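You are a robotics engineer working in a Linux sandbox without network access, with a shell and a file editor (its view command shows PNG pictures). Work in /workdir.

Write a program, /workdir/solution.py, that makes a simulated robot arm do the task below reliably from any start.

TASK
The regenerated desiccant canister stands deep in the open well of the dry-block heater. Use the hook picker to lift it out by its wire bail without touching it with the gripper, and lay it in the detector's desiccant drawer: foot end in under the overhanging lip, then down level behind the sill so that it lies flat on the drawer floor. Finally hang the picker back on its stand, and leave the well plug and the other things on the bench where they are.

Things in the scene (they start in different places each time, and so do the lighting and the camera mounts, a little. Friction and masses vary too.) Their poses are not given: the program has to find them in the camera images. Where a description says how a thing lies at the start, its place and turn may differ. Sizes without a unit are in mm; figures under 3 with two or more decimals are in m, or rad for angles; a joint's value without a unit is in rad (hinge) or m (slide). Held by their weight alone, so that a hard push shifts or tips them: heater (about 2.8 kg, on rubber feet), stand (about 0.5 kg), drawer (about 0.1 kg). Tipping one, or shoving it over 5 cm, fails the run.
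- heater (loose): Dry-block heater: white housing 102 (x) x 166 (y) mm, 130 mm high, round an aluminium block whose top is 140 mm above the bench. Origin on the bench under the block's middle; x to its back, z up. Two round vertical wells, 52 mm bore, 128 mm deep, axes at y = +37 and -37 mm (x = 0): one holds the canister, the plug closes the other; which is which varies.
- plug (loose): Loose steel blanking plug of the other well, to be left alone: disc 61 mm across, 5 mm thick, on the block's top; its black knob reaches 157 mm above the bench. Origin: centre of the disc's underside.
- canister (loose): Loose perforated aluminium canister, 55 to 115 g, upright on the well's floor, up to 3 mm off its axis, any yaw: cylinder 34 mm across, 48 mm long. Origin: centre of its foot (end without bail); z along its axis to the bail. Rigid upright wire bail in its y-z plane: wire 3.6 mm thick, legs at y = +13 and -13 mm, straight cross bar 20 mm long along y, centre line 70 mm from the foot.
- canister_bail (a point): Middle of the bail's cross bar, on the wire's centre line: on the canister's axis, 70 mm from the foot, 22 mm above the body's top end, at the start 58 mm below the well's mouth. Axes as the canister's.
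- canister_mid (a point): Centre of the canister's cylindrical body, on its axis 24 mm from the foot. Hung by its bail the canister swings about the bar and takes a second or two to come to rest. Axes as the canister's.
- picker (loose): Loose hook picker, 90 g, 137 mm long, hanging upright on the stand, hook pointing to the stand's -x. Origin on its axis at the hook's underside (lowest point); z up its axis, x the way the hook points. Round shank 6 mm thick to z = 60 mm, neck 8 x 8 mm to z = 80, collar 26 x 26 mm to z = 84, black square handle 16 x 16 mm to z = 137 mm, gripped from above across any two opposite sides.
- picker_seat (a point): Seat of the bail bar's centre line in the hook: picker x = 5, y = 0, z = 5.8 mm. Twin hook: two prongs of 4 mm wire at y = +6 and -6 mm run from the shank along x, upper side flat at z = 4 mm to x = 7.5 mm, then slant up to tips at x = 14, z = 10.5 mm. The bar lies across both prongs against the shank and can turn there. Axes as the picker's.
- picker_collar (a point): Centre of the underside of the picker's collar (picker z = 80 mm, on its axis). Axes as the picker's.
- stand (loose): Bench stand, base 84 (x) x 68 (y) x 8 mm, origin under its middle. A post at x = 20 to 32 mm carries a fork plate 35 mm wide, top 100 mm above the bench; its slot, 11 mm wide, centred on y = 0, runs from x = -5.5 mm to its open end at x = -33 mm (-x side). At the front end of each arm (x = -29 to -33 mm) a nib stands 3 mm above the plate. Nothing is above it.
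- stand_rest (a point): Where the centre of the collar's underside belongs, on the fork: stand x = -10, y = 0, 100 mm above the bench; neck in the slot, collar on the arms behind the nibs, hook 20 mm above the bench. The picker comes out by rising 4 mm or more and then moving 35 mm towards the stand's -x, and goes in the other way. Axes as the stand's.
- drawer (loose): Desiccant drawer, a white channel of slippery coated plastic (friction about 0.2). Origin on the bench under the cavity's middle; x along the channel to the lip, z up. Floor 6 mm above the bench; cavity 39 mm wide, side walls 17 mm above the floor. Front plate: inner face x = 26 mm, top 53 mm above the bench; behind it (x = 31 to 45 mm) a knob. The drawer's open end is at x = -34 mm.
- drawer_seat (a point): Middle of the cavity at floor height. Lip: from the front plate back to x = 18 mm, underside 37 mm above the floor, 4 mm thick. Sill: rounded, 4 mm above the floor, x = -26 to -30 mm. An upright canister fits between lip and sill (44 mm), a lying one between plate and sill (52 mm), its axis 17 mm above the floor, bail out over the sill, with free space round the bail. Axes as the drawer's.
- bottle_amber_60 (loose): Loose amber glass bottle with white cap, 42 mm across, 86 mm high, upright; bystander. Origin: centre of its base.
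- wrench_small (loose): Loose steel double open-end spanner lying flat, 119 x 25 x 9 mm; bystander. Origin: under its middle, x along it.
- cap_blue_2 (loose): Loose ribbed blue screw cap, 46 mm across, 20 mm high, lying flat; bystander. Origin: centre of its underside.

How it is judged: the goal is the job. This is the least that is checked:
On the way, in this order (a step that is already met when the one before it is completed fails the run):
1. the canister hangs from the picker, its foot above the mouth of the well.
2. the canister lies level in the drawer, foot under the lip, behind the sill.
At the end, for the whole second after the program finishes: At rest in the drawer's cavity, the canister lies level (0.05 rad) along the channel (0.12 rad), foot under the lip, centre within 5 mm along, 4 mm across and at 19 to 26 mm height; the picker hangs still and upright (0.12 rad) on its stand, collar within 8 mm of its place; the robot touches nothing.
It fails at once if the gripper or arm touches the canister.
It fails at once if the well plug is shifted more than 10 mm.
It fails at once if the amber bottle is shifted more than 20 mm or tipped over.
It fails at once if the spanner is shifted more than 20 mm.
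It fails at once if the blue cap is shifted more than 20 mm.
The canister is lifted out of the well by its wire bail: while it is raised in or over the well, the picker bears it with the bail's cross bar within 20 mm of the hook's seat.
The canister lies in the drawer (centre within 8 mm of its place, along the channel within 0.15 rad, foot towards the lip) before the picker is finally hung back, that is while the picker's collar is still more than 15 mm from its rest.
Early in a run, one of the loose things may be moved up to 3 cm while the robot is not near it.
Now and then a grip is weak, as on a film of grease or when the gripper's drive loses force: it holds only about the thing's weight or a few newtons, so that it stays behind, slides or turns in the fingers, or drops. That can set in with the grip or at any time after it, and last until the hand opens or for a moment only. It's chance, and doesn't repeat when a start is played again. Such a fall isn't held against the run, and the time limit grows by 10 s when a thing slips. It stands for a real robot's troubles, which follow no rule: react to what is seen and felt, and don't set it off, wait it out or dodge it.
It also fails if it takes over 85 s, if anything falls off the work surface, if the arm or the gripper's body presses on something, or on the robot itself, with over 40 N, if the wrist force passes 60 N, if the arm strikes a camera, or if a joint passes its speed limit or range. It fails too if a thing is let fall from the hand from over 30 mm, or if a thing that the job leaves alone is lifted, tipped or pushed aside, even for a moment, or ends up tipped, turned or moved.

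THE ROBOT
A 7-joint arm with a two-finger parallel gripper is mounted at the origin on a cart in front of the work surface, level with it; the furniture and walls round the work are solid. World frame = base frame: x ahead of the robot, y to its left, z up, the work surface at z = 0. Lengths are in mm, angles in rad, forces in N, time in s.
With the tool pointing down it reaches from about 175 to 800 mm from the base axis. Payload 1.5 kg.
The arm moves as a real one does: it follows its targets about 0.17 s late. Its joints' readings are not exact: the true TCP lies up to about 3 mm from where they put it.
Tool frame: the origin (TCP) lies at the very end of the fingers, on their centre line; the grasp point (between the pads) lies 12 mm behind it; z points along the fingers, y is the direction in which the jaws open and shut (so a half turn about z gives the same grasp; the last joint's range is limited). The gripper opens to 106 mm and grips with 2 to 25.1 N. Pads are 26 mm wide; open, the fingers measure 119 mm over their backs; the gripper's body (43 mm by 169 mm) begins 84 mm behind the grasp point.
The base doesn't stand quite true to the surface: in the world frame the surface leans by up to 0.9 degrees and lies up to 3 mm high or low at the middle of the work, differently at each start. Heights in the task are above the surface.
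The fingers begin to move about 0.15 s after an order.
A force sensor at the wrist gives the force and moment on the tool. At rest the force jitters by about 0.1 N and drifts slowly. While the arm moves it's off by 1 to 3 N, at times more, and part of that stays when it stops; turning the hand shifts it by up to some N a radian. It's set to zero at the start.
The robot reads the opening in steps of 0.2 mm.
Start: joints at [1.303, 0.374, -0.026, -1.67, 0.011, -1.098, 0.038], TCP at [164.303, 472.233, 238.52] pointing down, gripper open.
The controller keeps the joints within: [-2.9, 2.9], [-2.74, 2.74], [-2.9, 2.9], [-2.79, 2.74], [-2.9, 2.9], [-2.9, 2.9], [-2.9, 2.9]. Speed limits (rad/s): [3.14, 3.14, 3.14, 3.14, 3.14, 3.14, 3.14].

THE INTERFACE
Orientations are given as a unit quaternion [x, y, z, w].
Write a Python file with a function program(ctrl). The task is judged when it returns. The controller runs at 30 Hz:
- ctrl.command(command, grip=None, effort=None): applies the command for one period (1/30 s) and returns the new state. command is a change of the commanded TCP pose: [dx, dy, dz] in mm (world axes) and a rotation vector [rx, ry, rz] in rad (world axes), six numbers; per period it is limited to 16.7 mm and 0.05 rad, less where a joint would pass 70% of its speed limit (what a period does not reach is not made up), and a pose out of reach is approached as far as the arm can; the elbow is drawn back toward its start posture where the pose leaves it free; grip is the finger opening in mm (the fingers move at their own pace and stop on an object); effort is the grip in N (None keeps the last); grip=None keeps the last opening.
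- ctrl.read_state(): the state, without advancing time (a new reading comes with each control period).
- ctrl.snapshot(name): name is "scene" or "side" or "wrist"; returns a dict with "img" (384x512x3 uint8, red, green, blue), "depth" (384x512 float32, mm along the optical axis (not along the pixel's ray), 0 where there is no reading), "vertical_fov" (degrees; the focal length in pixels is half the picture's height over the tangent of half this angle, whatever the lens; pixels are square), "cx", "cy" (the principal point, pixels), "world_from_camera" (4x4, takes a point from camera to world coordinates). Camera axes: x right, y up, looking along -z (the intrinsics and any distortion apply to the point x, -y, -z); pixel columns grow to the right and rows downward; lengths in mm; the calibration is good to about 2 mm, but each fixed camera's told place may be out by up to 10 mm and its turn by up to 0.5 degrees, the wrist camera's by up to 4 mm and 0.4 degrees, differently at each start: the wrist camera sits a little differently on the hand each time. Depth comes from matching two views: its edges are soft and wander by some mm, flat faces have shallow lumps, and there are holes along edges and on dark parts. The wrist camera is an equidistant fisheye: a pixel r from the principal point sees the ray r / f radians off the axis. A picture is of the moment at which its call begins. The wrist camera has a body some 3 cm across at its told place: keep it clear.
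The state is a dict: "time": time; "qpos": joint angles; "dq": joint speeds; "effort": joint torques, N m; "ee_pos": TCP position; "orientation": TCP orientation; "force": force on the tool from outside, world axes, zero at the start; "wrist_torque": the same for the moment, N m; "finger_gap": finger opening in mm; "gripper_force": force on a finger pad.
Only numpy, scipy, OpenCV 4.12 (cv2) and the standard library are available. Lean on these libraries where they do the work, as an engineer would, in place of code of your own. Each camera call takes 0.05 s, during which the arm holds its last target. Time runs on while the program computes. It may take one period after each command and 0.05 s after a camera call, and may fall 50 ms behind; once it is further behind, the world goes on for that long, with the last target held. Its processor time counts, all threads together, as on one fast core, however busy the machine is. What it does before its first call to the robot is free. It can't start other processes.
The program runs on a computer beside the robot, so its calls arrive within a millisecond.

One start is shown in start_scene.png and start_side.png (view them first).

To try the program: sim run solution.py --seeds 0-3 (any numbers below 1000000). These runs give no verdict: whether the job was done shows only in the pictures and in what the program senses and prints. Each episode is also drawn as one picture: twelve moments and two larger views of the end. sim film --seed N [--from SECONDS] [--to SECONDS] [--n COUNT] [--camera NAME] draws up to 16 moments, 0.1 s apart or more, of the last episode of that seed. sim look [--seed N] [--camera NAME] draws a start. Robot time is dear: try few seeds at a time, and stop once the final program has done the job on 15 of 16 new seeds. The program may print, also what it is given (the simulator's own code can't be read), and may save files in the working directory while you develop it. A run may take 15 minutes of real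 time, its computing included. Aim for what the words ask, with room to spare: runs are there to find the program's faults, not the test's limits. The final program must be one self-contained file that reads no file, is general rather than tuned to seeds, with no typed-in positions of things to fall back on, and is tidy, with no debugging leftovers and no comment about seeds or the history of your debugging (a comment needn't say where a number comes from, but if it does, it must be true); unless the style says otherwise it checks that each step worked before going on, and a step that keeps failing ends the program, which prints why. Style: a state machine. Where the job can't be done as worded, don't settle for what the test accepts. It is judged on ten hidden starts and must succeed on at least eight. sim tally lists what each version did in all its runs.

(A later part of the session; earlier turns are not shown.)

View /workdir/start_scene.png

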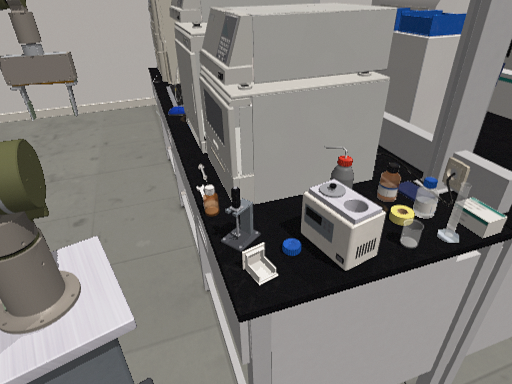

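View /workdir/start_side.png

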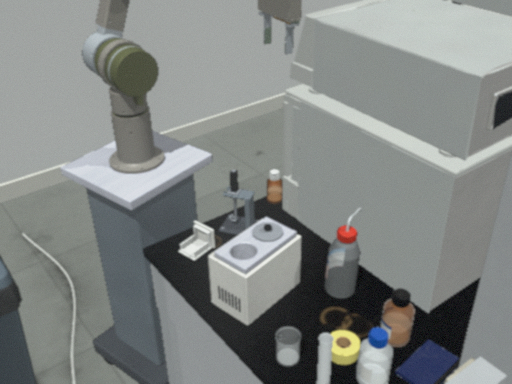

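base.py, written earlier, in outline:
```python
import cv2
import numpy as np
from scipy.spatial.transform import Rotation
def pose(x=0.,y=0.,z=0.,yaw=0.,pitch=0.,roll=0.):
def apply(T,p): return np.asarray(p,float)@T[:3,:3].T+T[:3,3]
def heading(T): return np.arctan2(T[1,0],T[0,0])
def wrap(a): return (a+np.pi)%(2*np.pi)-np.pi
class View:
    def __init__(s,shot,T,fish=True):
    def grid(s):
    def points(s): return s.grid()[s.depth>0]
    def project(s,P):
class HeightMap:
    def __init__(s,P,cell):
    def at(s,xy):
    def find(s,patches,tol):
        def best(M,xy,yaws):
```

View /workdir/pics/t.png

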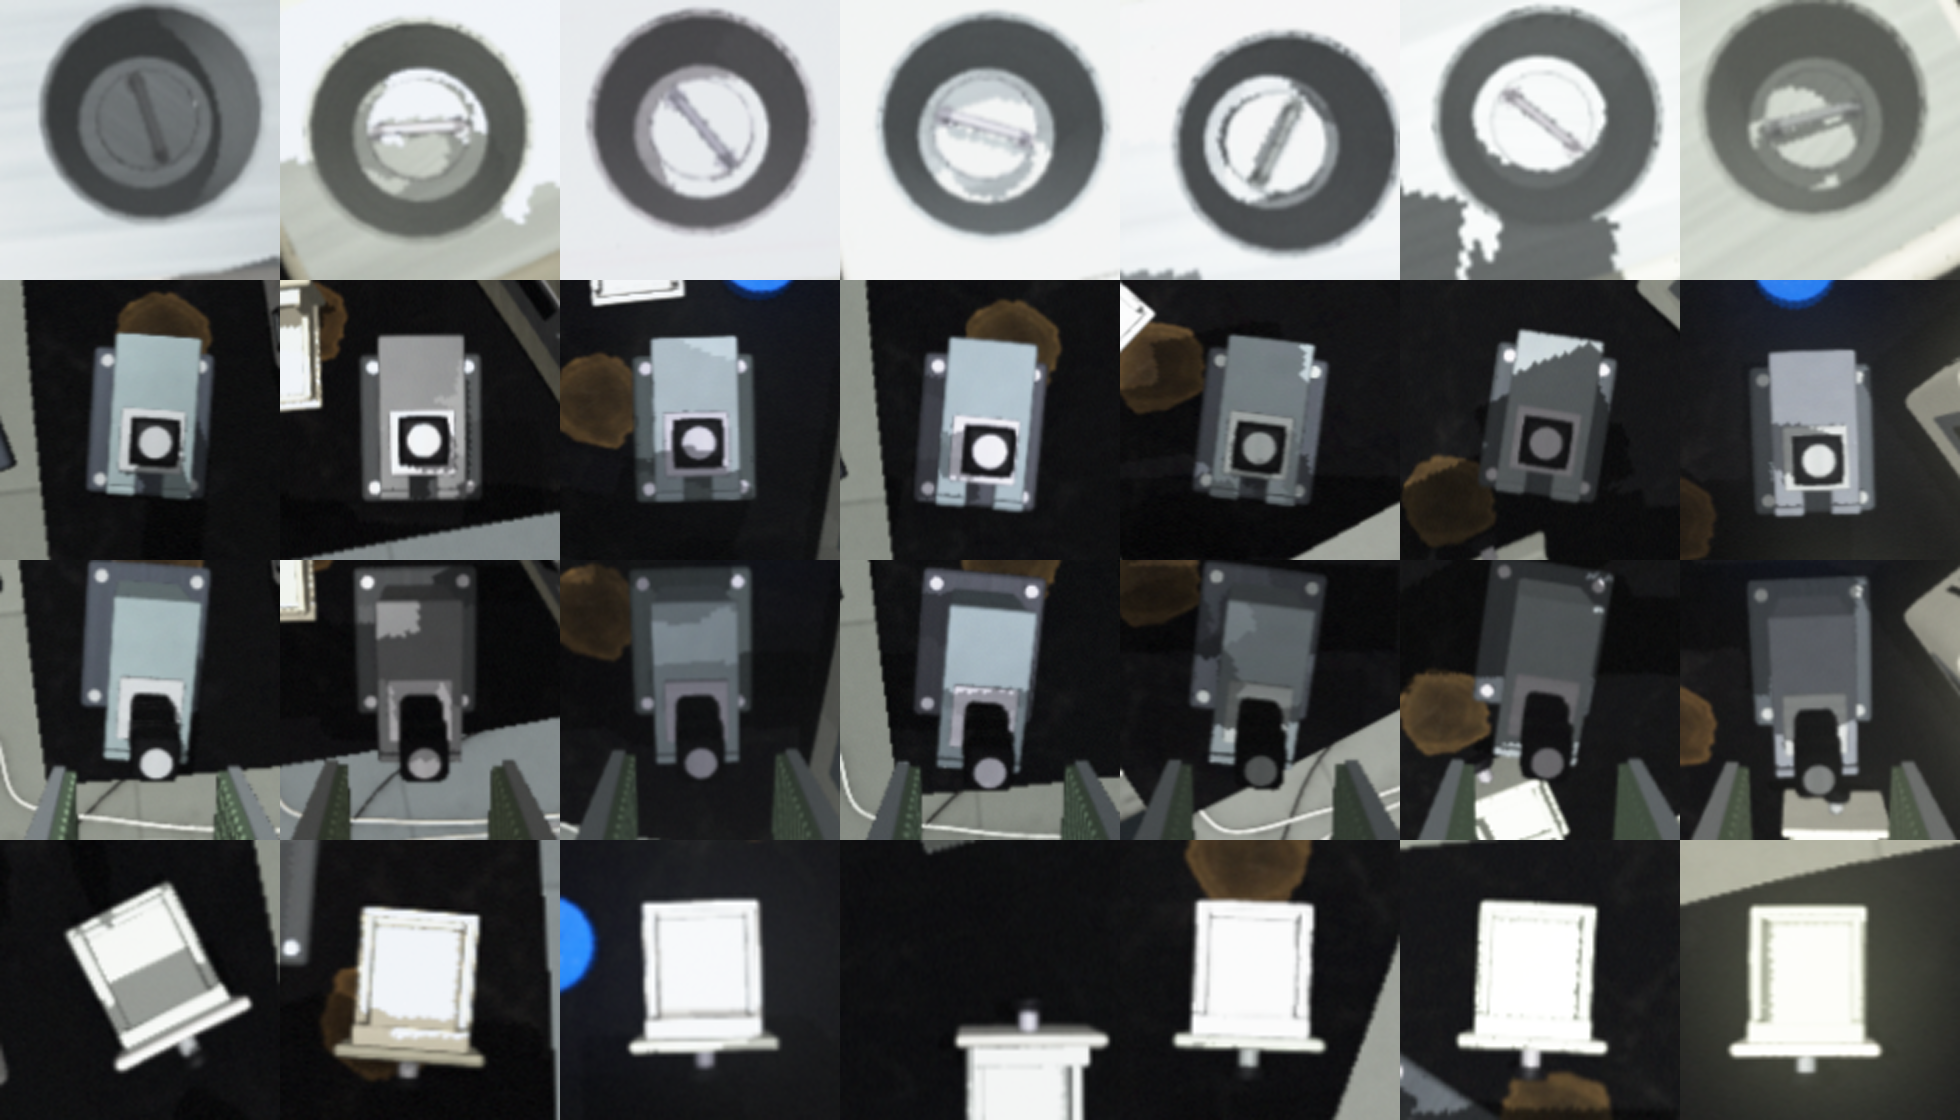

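```bash
cd /workdir; cat >> base.py <<'E'

from scipy import ndimage
import itertools
def line(a,b,sign=0,step=1.5):
    a,b=np.array(a,float),np.array(b,float);L=np.linalg.norm(b-a);n=max(2,int(L/step))
    return np.c_[a+(b-a)*((np.arange(n)+.5)/n)[:,None],np.tile((b-a)/L,(n,1)),np.full(n,sign)]
def rect(x0,x1,y0,y1,z,sign=0,sides=(0,1,2,3)):
    c=[(x0,y0,z),(x1,y0,z),(x1,y1,z),(x0,y1,z),(x0,y0,z)]
    return np.vstack([line(c[i],c[i+1],sign) for i in sides])
def circle(r,z,sign=0,step=1.5):
    a=np.linspace(0,2*np.pi,int(2*np.pi*r/step),endpoint=False);o=np.zeros_like(a)
    return np.c_[r*np.cos(a),r*np.sin(a),z+o,-np.sin(a),np.cos(a),o,sign+o]
def profiles(v,img,E,T,reach,sat):
    P=apply(T,E[:,:3]);uv=v.project(P);t=v.project(P+E[:,3:6]@T[:3,:3].T*.1)-uv
    t/=np.linalg.norm(t,axis=1)[:,None];n=np.c_[t[:,1],-t[:,0]]
    d=np.arange(-reach-.5,reach+.51,.125)
    xy=(uv[:,None]+d[:,None]*n[:,None]).astype(np.float32)
    I=cv2.remap(img,xy,None,cv2.INTER_CUBIC,borderMode=cv2.BORDER_REPLICATE)
    g=I[:,8:]-I[:,:-8]
    g=np.where(E[:,6:]==0,abs(g),np.maximum(g*E[:,6:],0))
    g=g/(sat+ndimage.maximum_filter1d(g,25,axis=1))
    return uv,n,g
def fit(v,img,E,T,span,sat=6.,reach=10):
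    span=np.array(span,float);free=np.flatnonzero(span)
    count={1:41,2:21,3:11,4:7,5:5,6:5}[len(free)]
    grid=np.array(list(itertools.product(np.linspace(-1,1,count),repeat=len(free))),np.float32)
    def delta(x):
        d=np.zeros(6);d[free]=x;return pose(*d)
    s=span[free]
    for it in range(6):
        uv,n,g=profiles(v,img,E,T,reach,sat)
        J=np.array([((v.project(apply(T@delta(e*1e-3),E[:,:3]))-uv)*n).sum(1)*1e3 for e in np.eye(len(free))])
        blur=np.median(np.linalg.norm(J*s[:,None],axis=0))/(count-1)*8
        g=ndimage.gaussian_filter1d(g,max(blur,.5),axis=1)
        idx=np.clip((grid*s.astype(np.float32))@J.astype(np.float32)*8+reach*8+.5,0,g.shape[1]-1).astype(np.int32)+np.arange(len(E),dtype=np.int32)*g.shape[1]
        sc=g.ravel()[idx].mean(1);k=sc.argmax();T=T@delta(grid[k]*s)
        if blur<.5:break
        s=s*3/(count-1) if count>5 else s*.55
    return T,sc[k]
def gray(v): return cv2.GaussianBlur(np.sqrt(v.img.astype(np.float32).mean(2))*16,(0,0),.6)
def green(v):
    a=v.img.astype(np.float32)+5
    return cv2.GaussianBlur(200*np.log(a[...,1]/a[...,2]),(0,0),.7)
def ortho(v,T,z,x0,x1,y0,y1,k=6,img=None):
    X,Y=np.meshgrid(np.arange(x0,x1,1/k),np.arange(y1,y0,-1/k))
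    uv=v.project(apply(T,np.dstack([X,Y,X*0+z]))).astype(np.float32)
    return cv2.remap(v.img[...,::-1].copy() if img is None else img,uv,None,cv2.INTER_CUBIC)
def draw(v,E,T,c=None,r=60,size=400):
    uv=v.project(apply(T,E[:,:3]));c=uv.mean(0).round() if c is None else c
    im=cv2.resize(cv2.getRectSubPix(v.img,(2*r+1,2*r+1),(float(c[0]),float(c[1])))[...,::-1],(size,size),interpolation=cv2.INTER_CUBIC)
    for p in (uv-c+r+.5)*size/(2*r+1)-.5: cv2.circle(im,(int(round(p[0]*4)),int(round(p[1]*4))),3,(0,0,255),-1,shift=2)
    return im
def tcp(s):
    T=np.eye(4);T[:3,:3]=Rotation.from_quat(s['orientation']).as_matrix();T[:3,3]=s['ee_pos'];return T
def clean(v):
    G=v.grid();d=v.depth;ok=d>0
    k=np.ones((3,3),np.uint8)
    jump=cv2.dilate(d,k)-cv2.erode(np.where(ok,d,1e5).astype(np.float32),k)
    return G[ok&(jump<.05*d)]
E
cat > a1.py <<'E'
from base import *
import pickle,glob,time
np.set_printoptions(precision=2,suppress=True,linewidth=170)
def pads(L=52,W=13,g=53):
    return [line((W,g,-L),(W,g,0),-1),line((-W,g,-L),(W,g,-L),-1),line((W,-g,-L),(W,-g,0),1),line((-W,-g,-L),(W,-g,-L),1),
      line((W,g,0),(-W,g,0)),line((-W,g,0),(-W,g,-L)),line((W,-g,0),(-W,-g,0)),line((-W,-g,0),(-W,-g,-L))]
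def offs(v,img,parts,T):
    o=[]
    for E in parts:
        uv,n,g=profiles(v,img,E,T,3,6);m=g.mean(0);o.append((m.argmax()/8-3,m.max()))
    return np.array(o).T
ims=[]
for k in range(9):
    d=pickle.load(open(f'd/p{k}.pkl','rb'));w=d['wrist']
    v=View(w,inv(tcp(d['state']))@w['world_from_camera'])
    parts=pads();E=np.vstack(parts);t=time.time()
    T,sc=fit(v,green(v),E,np.eye(4),[5,5,5,0,0,0],reach=16)
    print(k,T[:3,3],sc,time.time()-t,offs(v,green(v),parts,T)[0],offs(v,gray(v),[p*[1,1,1,1,1,1,0] for p in parts],T)[0])
    if k<4:
        a=[draw(v,E,T,c=np.array(c)) for c in((160,282),(385,282))]
        v.img=np.dstack([np.clip(green(v)*2+60,0,255).astype(np.uint8)]*3)
        ims.append(np.vstack(a+[draw(v,E,T,c=np.array((385,282)))]))
cv2.imwrite('pics/t.png',np.hstack(ims))
E
python3 a1.py
```

View /workdir/pics/t.png

```text
0 [-0.96  1.21 -2.28] 0.30666319646967094 0.05646967887878418 [ 3.    0.62 -3.   -3.   -0.25  0.38 -0.38  0.  ] [-2.   -3.    3.   -3.   -0.75 -0.12  0.    0.38]
1 [-0.66 -2.79 -1.87] 0.30744891428401744 0.03806042671203613 [ 3.    3.   -3.   -2.88 -0.25  0.25 -0.12 -0.25] [-2.62  3.    2.5  -3.   -0.75 -0.12  0.38  0.25]
2 [ 1.31  0.05 -2.59] 0.2944861032511805 0.034384727478027344 [ 1.75  1.12 -3.   -2.25 -0.25  0.   -0.25 -0.12] [-1.75 -3.    2.5  -2.75 -0.62 -0.38  0.    0.25]
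3 [ 4.44  0.27 -1.15] 0.23526919041611402 0.05394434928894043 [ 0.62  3.    1.25 -3.    0.25 -2.75  0.62  2.5 ] [ 0.5  -3.   -3.    3.   -0.62  0.75  1.25  3.  ]
4 [1.71 0.03 1.58] 0.3322935161266423 0.0317234992980957 [ 3.    0.12 -3.   -3.   -0.12  0.38 -0.12 -0.12] [-2.38 -2.88  2.75 -3.   -1.   -0.12  0.5   0.5 ]
5 [3.77 0.7  0.26] 0.3393742234368545 0.029953956604003906 [ 3.    3.   -3.   -3.    0.12  0.    0.25 -0.25] [-2.    3.    2.5   3.   -1.38  0.    0.88  0.38]
6 [ 0.99  1.21 -4.13] 0.3218442769358648 0.037227630615234375 [ 3.    0.12 -2.88 -3.    0.    0.12 -0.12 -0.12] [-2.   -2.88  3.   -3.   -0.62 -0.5   0.5   0.5 ]
7 [ 1.07 -1.09 -2.1 ] 0.32585294082609634 0.0410151481628418 [ 3.    3.   -3.   -3.    0.    0.25 -0.38 -0.25] [-1.75  0.25  2.38 -2.75 -0.5  -0.25  0.12  0.25]
8 [ 0.3  -1.58 -2.31] 0.34548236652589936 0.03624081611633301 [ 2.25  3.   -3.   -3.    0.25 -0.25  0.25 -0.38] [-2.25  3.    2.88 -3.   -0.5  -0.88  0.88  0.25]
```

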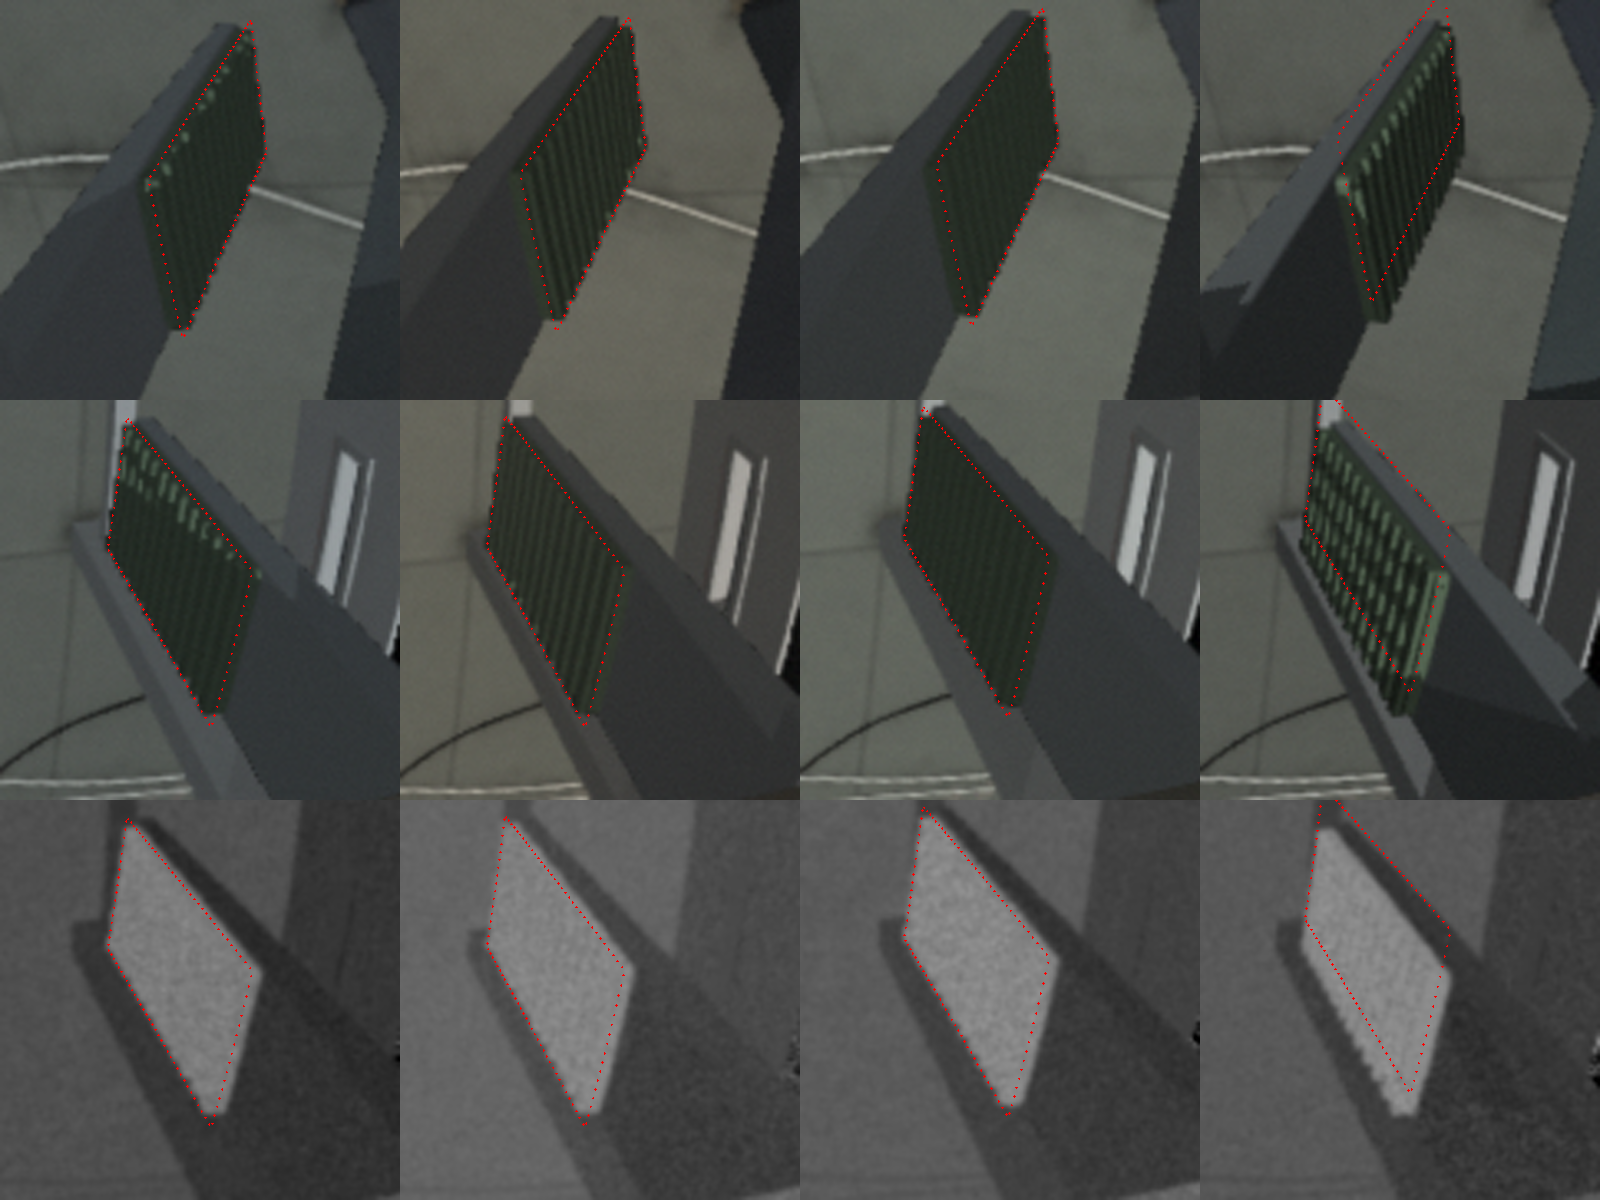

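```bash
cd /workdir; cat > a1.py <<'E'
from base import *
import pickle,glob,time
from scipy.optimize import least_squares
np.set_printoptions(precision=2,suppress=True,linewidth=170)
def pads(L=51,t=2,z0=0,W=12.7,g=53):
    return [line((W,g+t,-L),(W,g+t,z0),1),line((-W,g+t,-L),(W,g+t,-L),1),line((W,g,z0),(-W,g,z0),1),line((-W,g,z0),(-W,g,-L),1),
      line((W,-g-t,-L),(W,-g-t,z0),-1),line((-W,-g-t,-L),(W,-g-t,-L),-1),line((W,-g,z0),(-W,-g,z0),-1),line((-W,-g,z0),(-W,-g,-L),-1)]
def offs(v,img,parts,T):
    o=[]
    for E in parts:
        uv,n,g=profiles(v,img,E,T,3,6);m=g.mean(0);o.append((m.argmax()/8-3,m.max()))
    return np.array(o).T
obs=[]
for k in range(9):
    d=pickle.load(open(f'd/p{k}.pkl','rb'));w=d['wrist']
    v=View(w,inv(tcp(d['state']))@w['world_from_camera'])
    parts=pads();E=np.vstack(parts);t=time.time()
    T,sc=fit(v,green(v),E,np.eye(4),[5,5,5,0,0,0],reach=16)
    o=offs(v,green(v),parts,T)
    P=apply(inv(T),clean(v));F=P[(abs(P[:,0])<7)&(abs(abs(P[:,1])-53)<5)&(P[:,2]>-42)&(P[:,2]<-12)]
    print(k,T[:3,3],sc,o[0],np.median(F[F[:,1]>0,1]),np.median(F[F[:,1]<0,1]))
    ob=[]
    for E,dd in zip(parts,o[0]):
        uv,n,g=profiles(v,green(v),E,T,3,6);ob.append((uv.mean(0)+dd*n.mean(0),n.mean(0)))
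    obs.append((v,ob))
def res(x):
    r=[];parts=pads(x[0],x[1],0,x[2])
    for i,(v,ob) in enumerate(obs):
        for E,(p,n) in zip(parts,ob): r.append((v.project(E[:,:3]+x[3+3*i:6+3*i]).mean(0)-p)@n)
    return np.array(r)
s=least_squares(res,np.r_[51,2,13,np.zeros(27)],diff_step=1e-3,x_scale=1);print(s.x[:3],s.x[3:].reshape(-1,3),s.x[3:].reshape(-1,3).mean(0),s.fun.reshape(9,8).mean(0),s.fun.std())
E
python3 a1.py
cat > a2.py <<'E'
from base import *
import pickle,glob,time
np.set_printoptions(precision=2,suppress=True,linewidth=170)
def offs(v,img,parts,T):
    o=[]
    for E in parts:
        uv,n,g=profiles(v,img,E,T,3,6);m=g.mean(0);o.append((m.argmax()/8-3,m.max()))
    return np.array(o).T
DR=[line((-34,-23,23),(16,-23,23),1),line((16,23,23),(-34,23,23),1),line((-34,18,6),(-34,-18,6),1),line((31,-27,53),(31,-8,53),1),line((31,8,53),(31,27,53),1)]
ST=[line((-33,-17.5,100),(32,-17.5,100),1),line((32,-17.5,100),(32,17.5,100),1),line((32,17.5,100),(-33,17.5,100),1)]
PK=[rect(-8,8,-8,8,137,-1,[i]) for i in range(4)]+[circle(5.5,137,1)]+[rect(-13,13,-13,13,84,0,[i]) for i in range(4)]
def hgt(P,T,x0,x1,y0,y1,z):
    Q=apply(inv(T),P);m=(Q[:,0]>x0)&(Q[:,0]<x1)&(Q[:,1]>y0)&(Q[:,1]<y1)&(abs(Q[:,2]-z)<9)
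    return np.median(Q[m,2])-z if m.sum() else np.nan
ims=[]
for f in sorted(glob.glob('d/r*.pkl')):
    shots,d,r=pickle.load(open(f,'rb'));S={t:View(w,w['world_from_camera']) for t,s,w in shots}
    P=clean(S['survey']);B=plane(P);P=apply(inv(B),P);H=HeightMap(P[P[:,2]<175],2)
    for v in S.values(): v.T=inv(B)@v.T
    out={n:H.find(m,tol) for n,m,tol in(('h',HEATER,10),('s',STAND,8),('d',DRAWER,6))}
    print(f,[(n,T[:2,3].round(),round(np.degrees(heading(T))),round(sc,2)) for n,(T,sc) in out.items()])
    v=S['drawer'];T=out['d'][0];P=clean(v);T=T@pose(z=hgt(P,T,-20,10,-12,12,6))
    T,sc=fit(v,gray(v),np.vstack(DR),T,[8,8,0,.15,0,0]);print(' dr',T[:3,3],sc,offs(v,gray(v),DR,T)[0],hgt(P,T,-20,10,-12,12,6),hgt(P,T,-60,-45,-30,30,0),hgt(P,T,20,24,-15,15,47))
    col=[ortho(v,T,23,-45,45,-40,40,4),ortho(v,T,53,-45,45,-40,40,4)]
    for tag in('stand','stand2'):
        v=S[tag];T=out['s'][0];P=clean(v);T=T@pose(z=hgt(P,T,10,26,-10,10,100))
        T,sc=fit(v,gray(v),np.vstack(ST),T,[8,8,0,.15,0,0]);print(' st',T[:3,3],heading(T),sc,offs(v,gray(v),ST,T)[0],hgt(P,T,10,26,-10,10,100),hgt(P,T,-14,-6,-4,4,157),hgt(P,T,-30,30,26,31,8))
        if tag=='stand':
            K,sc=fit(v,gray(v),np.vstack(PK),T@pose(-10,0,20,np.pi),[4,4,0,.15,0,0]);print('   pk',(inv(T)@K)[:3,3],wrap(heading(inv(T)@K)-np.pi),sc,offs(v,gray(v),PK,K)[0])
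            col+=[ortho(v,T,100,-45,45,-40,40,4),ortho(v,K,137,-22.5,22.5,-20,20,8)]
    ims.append(np.vstack(col))
cv2.imwrite('pics/t.png',np.hstack(ims[1:6]))
E
python3 a2.py
```

View /workdir/pics/t.png

```text
0 [-1.44  1.2  -2.68] 0.6253142756042148 [ 0.25  0.   -0.5   0.38 -0.12  0.38 -0.25 -0.25] 52.42516512703386 -52.62595541571425
1 [-0.96 -2.79 -2.29] 0.6185134344233935 [-0.12  0.   -0.5   0.25 -0.12  0.25  0.12 -0.25] 52.80485859347413 -52.84727768572097
2 [ 0.9  0.  -3.2] 0.6188582968157553 [ 0.12  0.   -0.5   0.25 -0.12  0.25  0.12 -0.12] 52.96021507150815 -52.68857529038935
3 [-2.21  0.33 -1.44] 0.6290282423909329 [ 0.38 -0.25  0.    0.25  0.   -0.12  0.62 -0.38] 53.207752103734634 -52.621239352620506
4 [ 1.39 -0.03  1.26] 0.6348255543627866 [ 0.    0.   -0.25  0.5  -0.25  0.38  0.12 -0.12] 52.71309959759326 -52.88274470614881
5 [ 3.34  0.7  -0.17] 0.6537815490795387 [ 0.25 -0.25 -0.12  0.25 -0.12 -0.12  0.5  -0.38] 53.48217119797569 -52.96007259940141
6 [ 0.53  1.18 -4.6 ] 0.6473571768032826 [ 0.25  0.25 -0.25  0.25 -0.12  0.25  0.12 -0.38] 53.04993622586286 -53.103297359601946
7 [ 0.55 -1.18 -2.7 ] 0.6255071738780754 [ 0.    0.12 -0.25  0.62 -0.12  0.25  0.12 -0.38] 53.19209272942451 -52.788894319321464
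8 [-0.35 -1.61 -2.69] 0.6675938932129293 [ 0.25 -0.12 -0.12  0.12  0.    0.    0.5  -0.62] 53.113730294985494 -53.057818520706796
[51.16  2.21 12.37] [[-1.48  1.13 -2.33]
 [-0.93 -2.81 -1.84]
 [ 0.86 -0.03 -2.74]
 [-2.26  0.38 -0.96]
 [ 1.4  -0.01  1.64]
 [ 3.31  0.76  0.32]
 [ 0.49  1.13 -4.11]
 [ 0.64 -1.19 -2.25]
 [-0.34 -1.62 -2.2 ]] [ 0.19 -0.25 -1.61] [ 0.03 -0.02 -0.    0.01  0.03 -0.02 -0.01  0.01] 0.14566737829542928
d/r556124.pkl [('h', array([ 550., -123.]), 168, np.float64(0.64)), ('s', array([ 408., -205.]), 70, np.float64(0.73)), ('d', array([441., -48.]), 92, np.float64(0.77))]
 dr [445.99 -48.17  -2.31] 0.6593317626821423 [ 0.   -3.    0.    0.12  0.  ] 0.009300860124312749 1.3780702996252205 0.6833412041286309
 st [ 412.16 -206.71   -0.28] 1.1622704755100075 0.7112429894547625 [0.5  0.   0.38] 0.03222140909232962 0.8893732881146548 -0.23730632847758493
   pk [-12.54   0.17  20.  ] 0.0 0.6028687136826036 [0.12 0.62 1.   0.62 0.25 0.62 0.5  2.5  0.12]
 st [ 411.88 -206.22   -0.24] 1.1538104753839438 0.8049864845163138 [0.12 0.   0.12] 0.03948413538313389 0.8332928108597457 -0.4416526063278905
d/r596230.pkl [('h', array([ 588., -223.]), -172, np.float64(0.67)), ('s', array([ 468., -248.]), 66, np.float64(0.77)), ('d', array([ 414., -170.]), 70, np.float64(0.81))]
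 dr [ 416.95 -170.74   -1.68] 0.6218756624630548 [-0.12 -3.    0.25  0.25  0.12] 0.0032846801944401705 1.5189086538787813 0.7334850768897141
 st [ 470.01 -246.88    0.28] 1.1328073060314963 0.6545122409363874 [0.38 0.   0.62] -0.0034134311607374457 0.7210377345302845 -0.6093094303799234
   pk [-12.64   0.1   20.  ] 0.00540000008046615 0.7023835382491979 [0.25 0.38 1.12 0.75 0.38 0.5  0.38 3.   0.  ]
 st [ 469.67 -246.57    0.11] 1.126807305271537 0.5540255845480923 [0.5  0.   0.38] 0.036471784680585984 1.0455104858248774 -0.26960142128602627
d/r608230.pkl [('h', array([ 613., -220.]), 166, np.float64(0.59)), ('s', array([ 488., -181.]), 90, np.float64(0.76)), ('d', array([464., -66.]), 90, np.float64(0.68))]
 dr [460.46 -70.03  -2.17] 0.6138374473410014 [-3.    0.    0.38  0.38  0.25] -0.06371965264031587 1.4115912850225527 0.3000153079193524
 st [ 488.62 -177.94   -0.54] 1.5293363261770943 0.5922048027171478 [0.62 0.   0.75] -0.04051885562128632 0.8577983638569151 0.22565693002488274
   pk [-12.08   0.17  20.  ] 0.05849999999999955 0.5288465090076738 [0.25 0.75 0.75 0.38 0.5  1.25 0.38 3.   3.  ]
 st [ 488.92 -177.49   -0.5 ] 1.5236063260917105 0.6447444374959868 [0.38 0.   0.25] 0.029950578919951454 0.6773173872294649 0.005730520902574199
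d/r630182.pkl [('h', array([ 628., -184.]), 180, np.float64(0.64)), ('s', array([ 400., -199.]), 70, np.float64(0.75)), ('d', array([480., -78.]), 64, np.float64(0.84))]
 dr [477.82 -80.83  -1.43] 0.6320449354166859 [-3.    0.    0.    0.12 -0.12] -0.058441009252930165 1.7054863510311693 0.5056824641909898
 st [ 403.46 -198.76    0.74] 1.1387504729243583 0.7134806332358996 [0.38 0.   0.5 ] 0.02878112491114848 0.9203848463604345 -0.5327712033580649
   pk [-12.47  -0.07  20.  ] 0.0 0.5822302478611967 [-0.12  1.38  1.12  0.25  0.25  0.62  3.    1.62  0.62]
 st [ 403.54 -198.57    0.72] 1.1336204728479151 0.816909531452942 [ 0.12 -0.12  0.12] 0.024202223300036962 1.2486711222204008 -0.22477497517458112
d/r632158.pkl [('h', array([ 632., -149.]), -8, np.float64(0.57)), ('s', array([ 451., -224.]), 42, np.float64(0.76)), ('d', array([ 428., -102.]), 90, np.float64(0.77))]
 dr [ 427.7  -102.77   -1.66] 0.651616770860775 [-3.    0.    0.12  0.25  0.  ] -0.016986240771416306 1.8180282170802116 0.401965007932489
 st [ 452.28 -224.75    0.76] 0.6801482850494961 0.5552369964026077 [0.62 0.   0.62] 0.002787552422049089 0.8740865522221384 -0.6694816958391385
   pk [-12.5    0.15  20.  ] 0.009000000134109953 0.5976616360094716 [0.25 0.75 0.62 0.5  0.5  0.88 2.88 3.   0.75]
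 st [ 452.28 -224.75    0.89] 0.6765482849958518 0.5821077872025084 [-3.    0.    0.25] 0.0 1.0967785092016413 -0.6466607143362921
d/r652230.pkl [('h', array([ 646., -224.]), -178, np.float64(0.69)), ('s', array([ 508., -169.]), 38, np.float64(0.73)), ('d', array([ 419., -227.]), 76, np.float64(0.66))]
 dr [ 423.33 -230.63   -1.5 ] 0.6493360442514127 [ 0.12 -3.    0.   -0.12  0.  ] -0.032338019419968056 1.7182940777751694 0.09861415982742727
 st [ 509.66 -168.25   -0.29] 0.6195451151069626 0.6030630469041999 [0.25 0.   0.25] -0.022515778138085807 0.8091374777848728 0.39854724205106606
   pk [-12.23   0.14  20.  ] 0.0 0.620333292459889 [0.5  1.   0.75 0.38 0.5  0.5  3.   3.   0.38]
 st [ 509.58 -167.91   -0.4 ] 0.6141151150260491 0.570446854649055 [-0.75  0.   -0.12] -0.024283930891556338 0.8924700177579439 0.22458748715524735
d/r656228.pkl [('h', array([ 644., -222.]), -168, np.float64(0.68)), ('s', array([ 530., -153.]), 64, np.float64(0.78)), ('d', array([ 487., -264.]), 64, np.float64(0.83))]
 dr [ 494.35 -268.02   -1.55] 0.639044251038932 [-0.5  -2.62  0.25  0.12  0.38] -0.05054392778839656 0.8943578242383978 0.0945016401533394
 st [ 527.63 -153.58   -0.14] 1.148360721803872 0.6299481928768661 [0.5  0.   0.62] -0.0028886170354809337 0.8489839903125187 0.36911347840511155
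   pk [-12.08  -0.1   20.  ] 0.009000000134109953 0.6040642039940313 [0.12 0.75 1.   0.25 0.5  0.62 2.75 3.   0.75]
 st [ 532.85 -155.41   -0.4 ] 1.1314407215517444 0.39730743008717545 [-0.12  0.   -0.62] -0.0004114841305522532 0.2052376088834933 1.061955429212503
```

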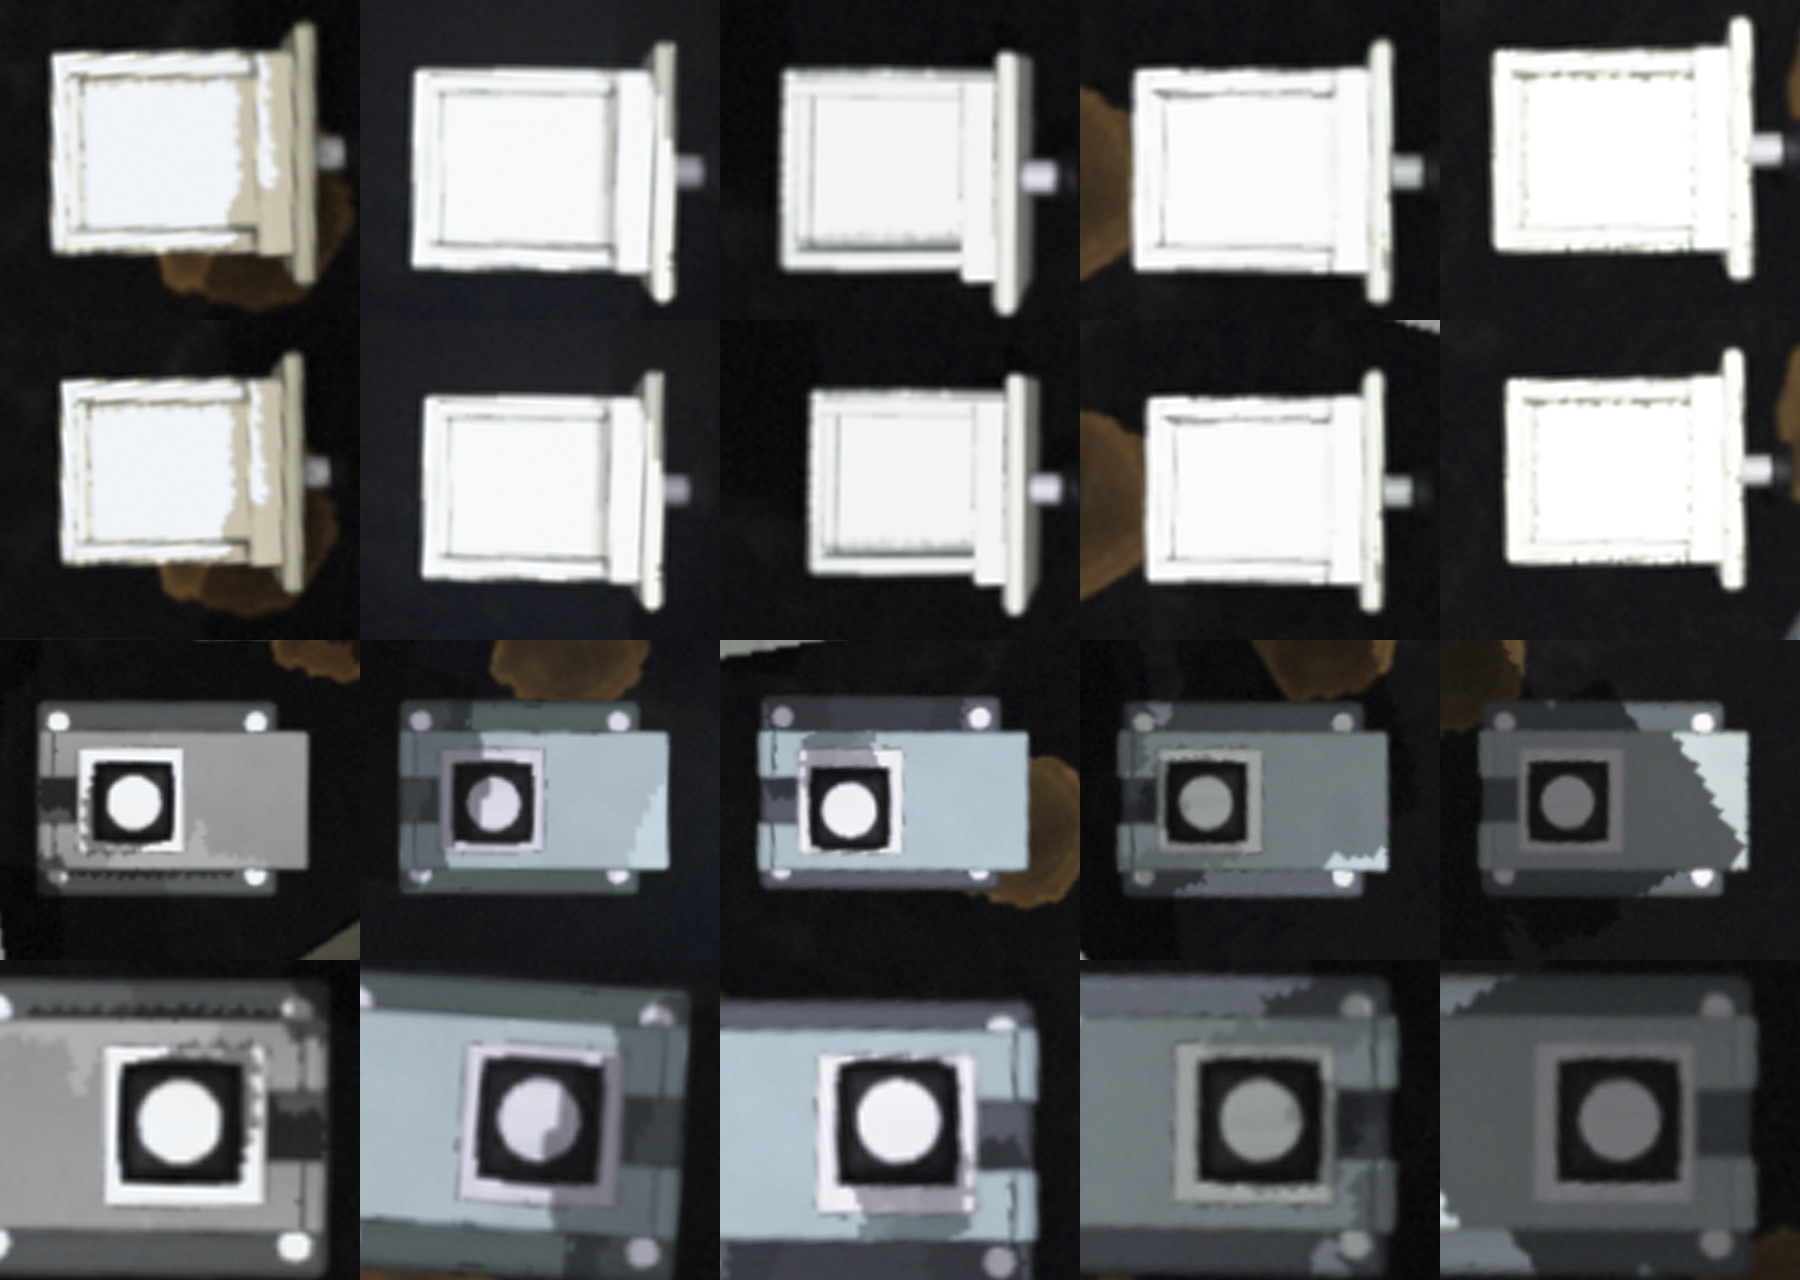

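```bash
cd /workdir; cat > a3.py <<'E'
from base import *
import pickle,glob,time
np.set_printoptions(precision=2,suppress=True,linewidth=170)
def offs(v,img,parts,T):
    o=[]
    for E in parts:
        uv,n,g=profiles(v,img,E,T,3,6);m=g.mean(0);o.append((m.argmax()/8-3,m.max()))
    return np.array(o).T
CAN=[circle(16.1,48,-1),circle(17.4,48,1),line((-1.8,-10,70),(-1.8,10,70),0,.5),line((1.8,-10,70),(1.8,10,70),0,.5)]
CAN=[circle(16.1,48,1),circle(17.4,48,-1)]+CAN[2:]
ims=[]
for f in sorted(glob.glob('d/r*.pkl')):
    shots,d,r=pickle.load(open(f,'rb'));S={t:View(w,w['world_from_camera']) for t,s,w in shots}
    P=clean(S['survey']);B=plane(P)
    for v in S.values(): v.T=inv(B)@v.T
    for t in S:
        if t!='start':
            P=clean(S[t]);m=(abs(P[:,2])<4)&(np.hypot(*(P[:,:2]-S[t].T[:2,3]).T)<150);print(t,round(np.median(P[m,2]),2),end=' ')
    v=S['well'];P=v.points();c=v.T[:2,3]
    Q=P[(np.hypot(*(P[:,:2]-c).T)<30)&(abs(P[:,2]-60)<4)];c=np.median(Q[:,:2],0)
    rr=np.hypot(*(P[:,:2]-c).T);top=np.median(P[(rr>32)&(rr<38),2])
    W,sc=fit(v,gray(v),circle(26,0,-1),pose(*c,top),[7,7,0,0,0,0],reach=16)
    Q=apply(inv(W),P);Q=Q[np.hypot(Q[:,0],Q[:,1])<22]
    lid=Q[abs(Q[:,2]+80)<3];bar=Q[(Q[:,2]>-68)&(Q[:,2]<-50)]
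    G=v.grid();G=apply(inv(W),G);m=(np.hypot(G[...,0],G[...,1])<23)&(G[...,2]>-100)&(G[...,2]<-50)&(v.depth>0)
    cb=bar[:,:2].mean(0);e=np.linalg.eigh(np.cov(bar[:,:2].T))[1][:,0];yaw=np.arctan2(e[1],e[0])
    C0=W@pose(*cb,-128,yaw)
    C,s2=fit(v,gray(v),np.vstack(CAN),C0,[2.5,2.5,0,.15,0,0],sat=4)
    print('\n',f,'top',round(top,2),'rim',round(sc,2),offs(v,gray(v),[circle(26,0,-1)],W)[0],'lid',np.median(lid[:,2]).round(2),lid[:,:2].mean(0),'bar',np.percentile(bar[:,2],80).round(1),cb,'rgb',(inv(W)@C)[:2,3],np.degrees(heading(inv(C0)@C)).round(1),round(s2,2),offs(v,gray(v),CAN,C).ravel())
    ims.append(np.vstack([draw(v,np.vstack(CAN)[::2],C,r=26,size=280),draw(v,np.vstack(CAN)[:1],C,c=v.project(apply(C,[0,0,55])).round(),r=26,size=280)]))
cv2.imwrite('pics/t.png',np.hstack(ims))
E
python3 a3.py
```

View /workdir/pics/t.png

```text
survey 0.03 well -0.45 stand -0.2 stand2 -0.07 drawer -0.58 
 d/r556124.pkl top 140.03 rim 0.72 [0.5] lid -80.18 [-0.39  0.22] bar -58.4 [-0.01 -0.34] rgb [-0.01 -0.25] 0.5 0.52 [ 0.25 -0.12  0.25 -0.5   0.36  0.45  0.62  0.58]
survey 0.04 well -0.01 stand -0.05 stand2 0.05 drawer 0.1 
 d/r596230.pkl top 140.55 rim 0.66 [0.62] lid -80.29 [1.97 0.02] bar -57.4 [1.57 0.03] rgb [ 2.59 -0.45] -0.9 0.47 [-0.38 -1.    0.25  0.12  0.5   0.25  0.63  0.71]
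survey 0.04 well -0.29 stand -0.21 stand2 -0.39 drawer -0.49 
 d/r608230.pkl top 139.76 rim 0.62 [-0.5] lid -80.01 [-0.94  0.8 ] bar -58.3 [-0.15 -0.13] rgb [-0.83 -0.09] -1.5 0.55 [ 0.   -0.38  0.38 -0.38  0.53  0.31  0.75  0.72]
survey 0.08 well -0.02 stand 0.55 stand2 0.44 drawer -0.01 
 d/r630182.pkl top 140.64 rim 0.68 [0.62] lid -80.35 [1.63 0.5 ] bar -58.2 [2.93 1.61] rgb [1.98 0.47] 2.1 0.39 [-0.12 -0.38 -2.88  1.25  0.51  0.22  0.65  0.64]
survey 0.07 well 0.27 stand 0.37 stand2 0.42 drawer 0.15 
 d/r632158.pkl top 141.24 rim 0.71 [0.5] lid -80.44 [0.33 0.06] bar -58.7 [-0.17  0.14] rgb [-0.05 -0.66] -1.7 0.45 [-0.38 -1.5   3.    0.38  0.55  0.3   0.76  0.74]
survey 0.01 well -0.13 stand 0.08 stand2 -0.29 drawer 0.3 
 d/r652230.pkl top 139.98 rim 0.6 [0.5] lid -79.9 [0.3 0.2] bar -58.3 [ 0.62 -0.73] rgb [ 0.31 -0.46] -1.2 0.5 [ 0.12  0.    0.12 -0.5   0.4   0.28  0.73  0.7 ]
survey 0.07 well -0.15 stand 0.04 stand2 -0.25 drawer -0.14 
 d/r656228.pkl top 140.0 rim 0.64 [-0.5] lid -79.92 [0.23 0.67] bar -58.1 [-0.34  1.47] rgb [0.05 1.11] -2.7 0.44 [-0.12 -0.25  0.    0.38  0.43  0.18  0.59  0.53]
```

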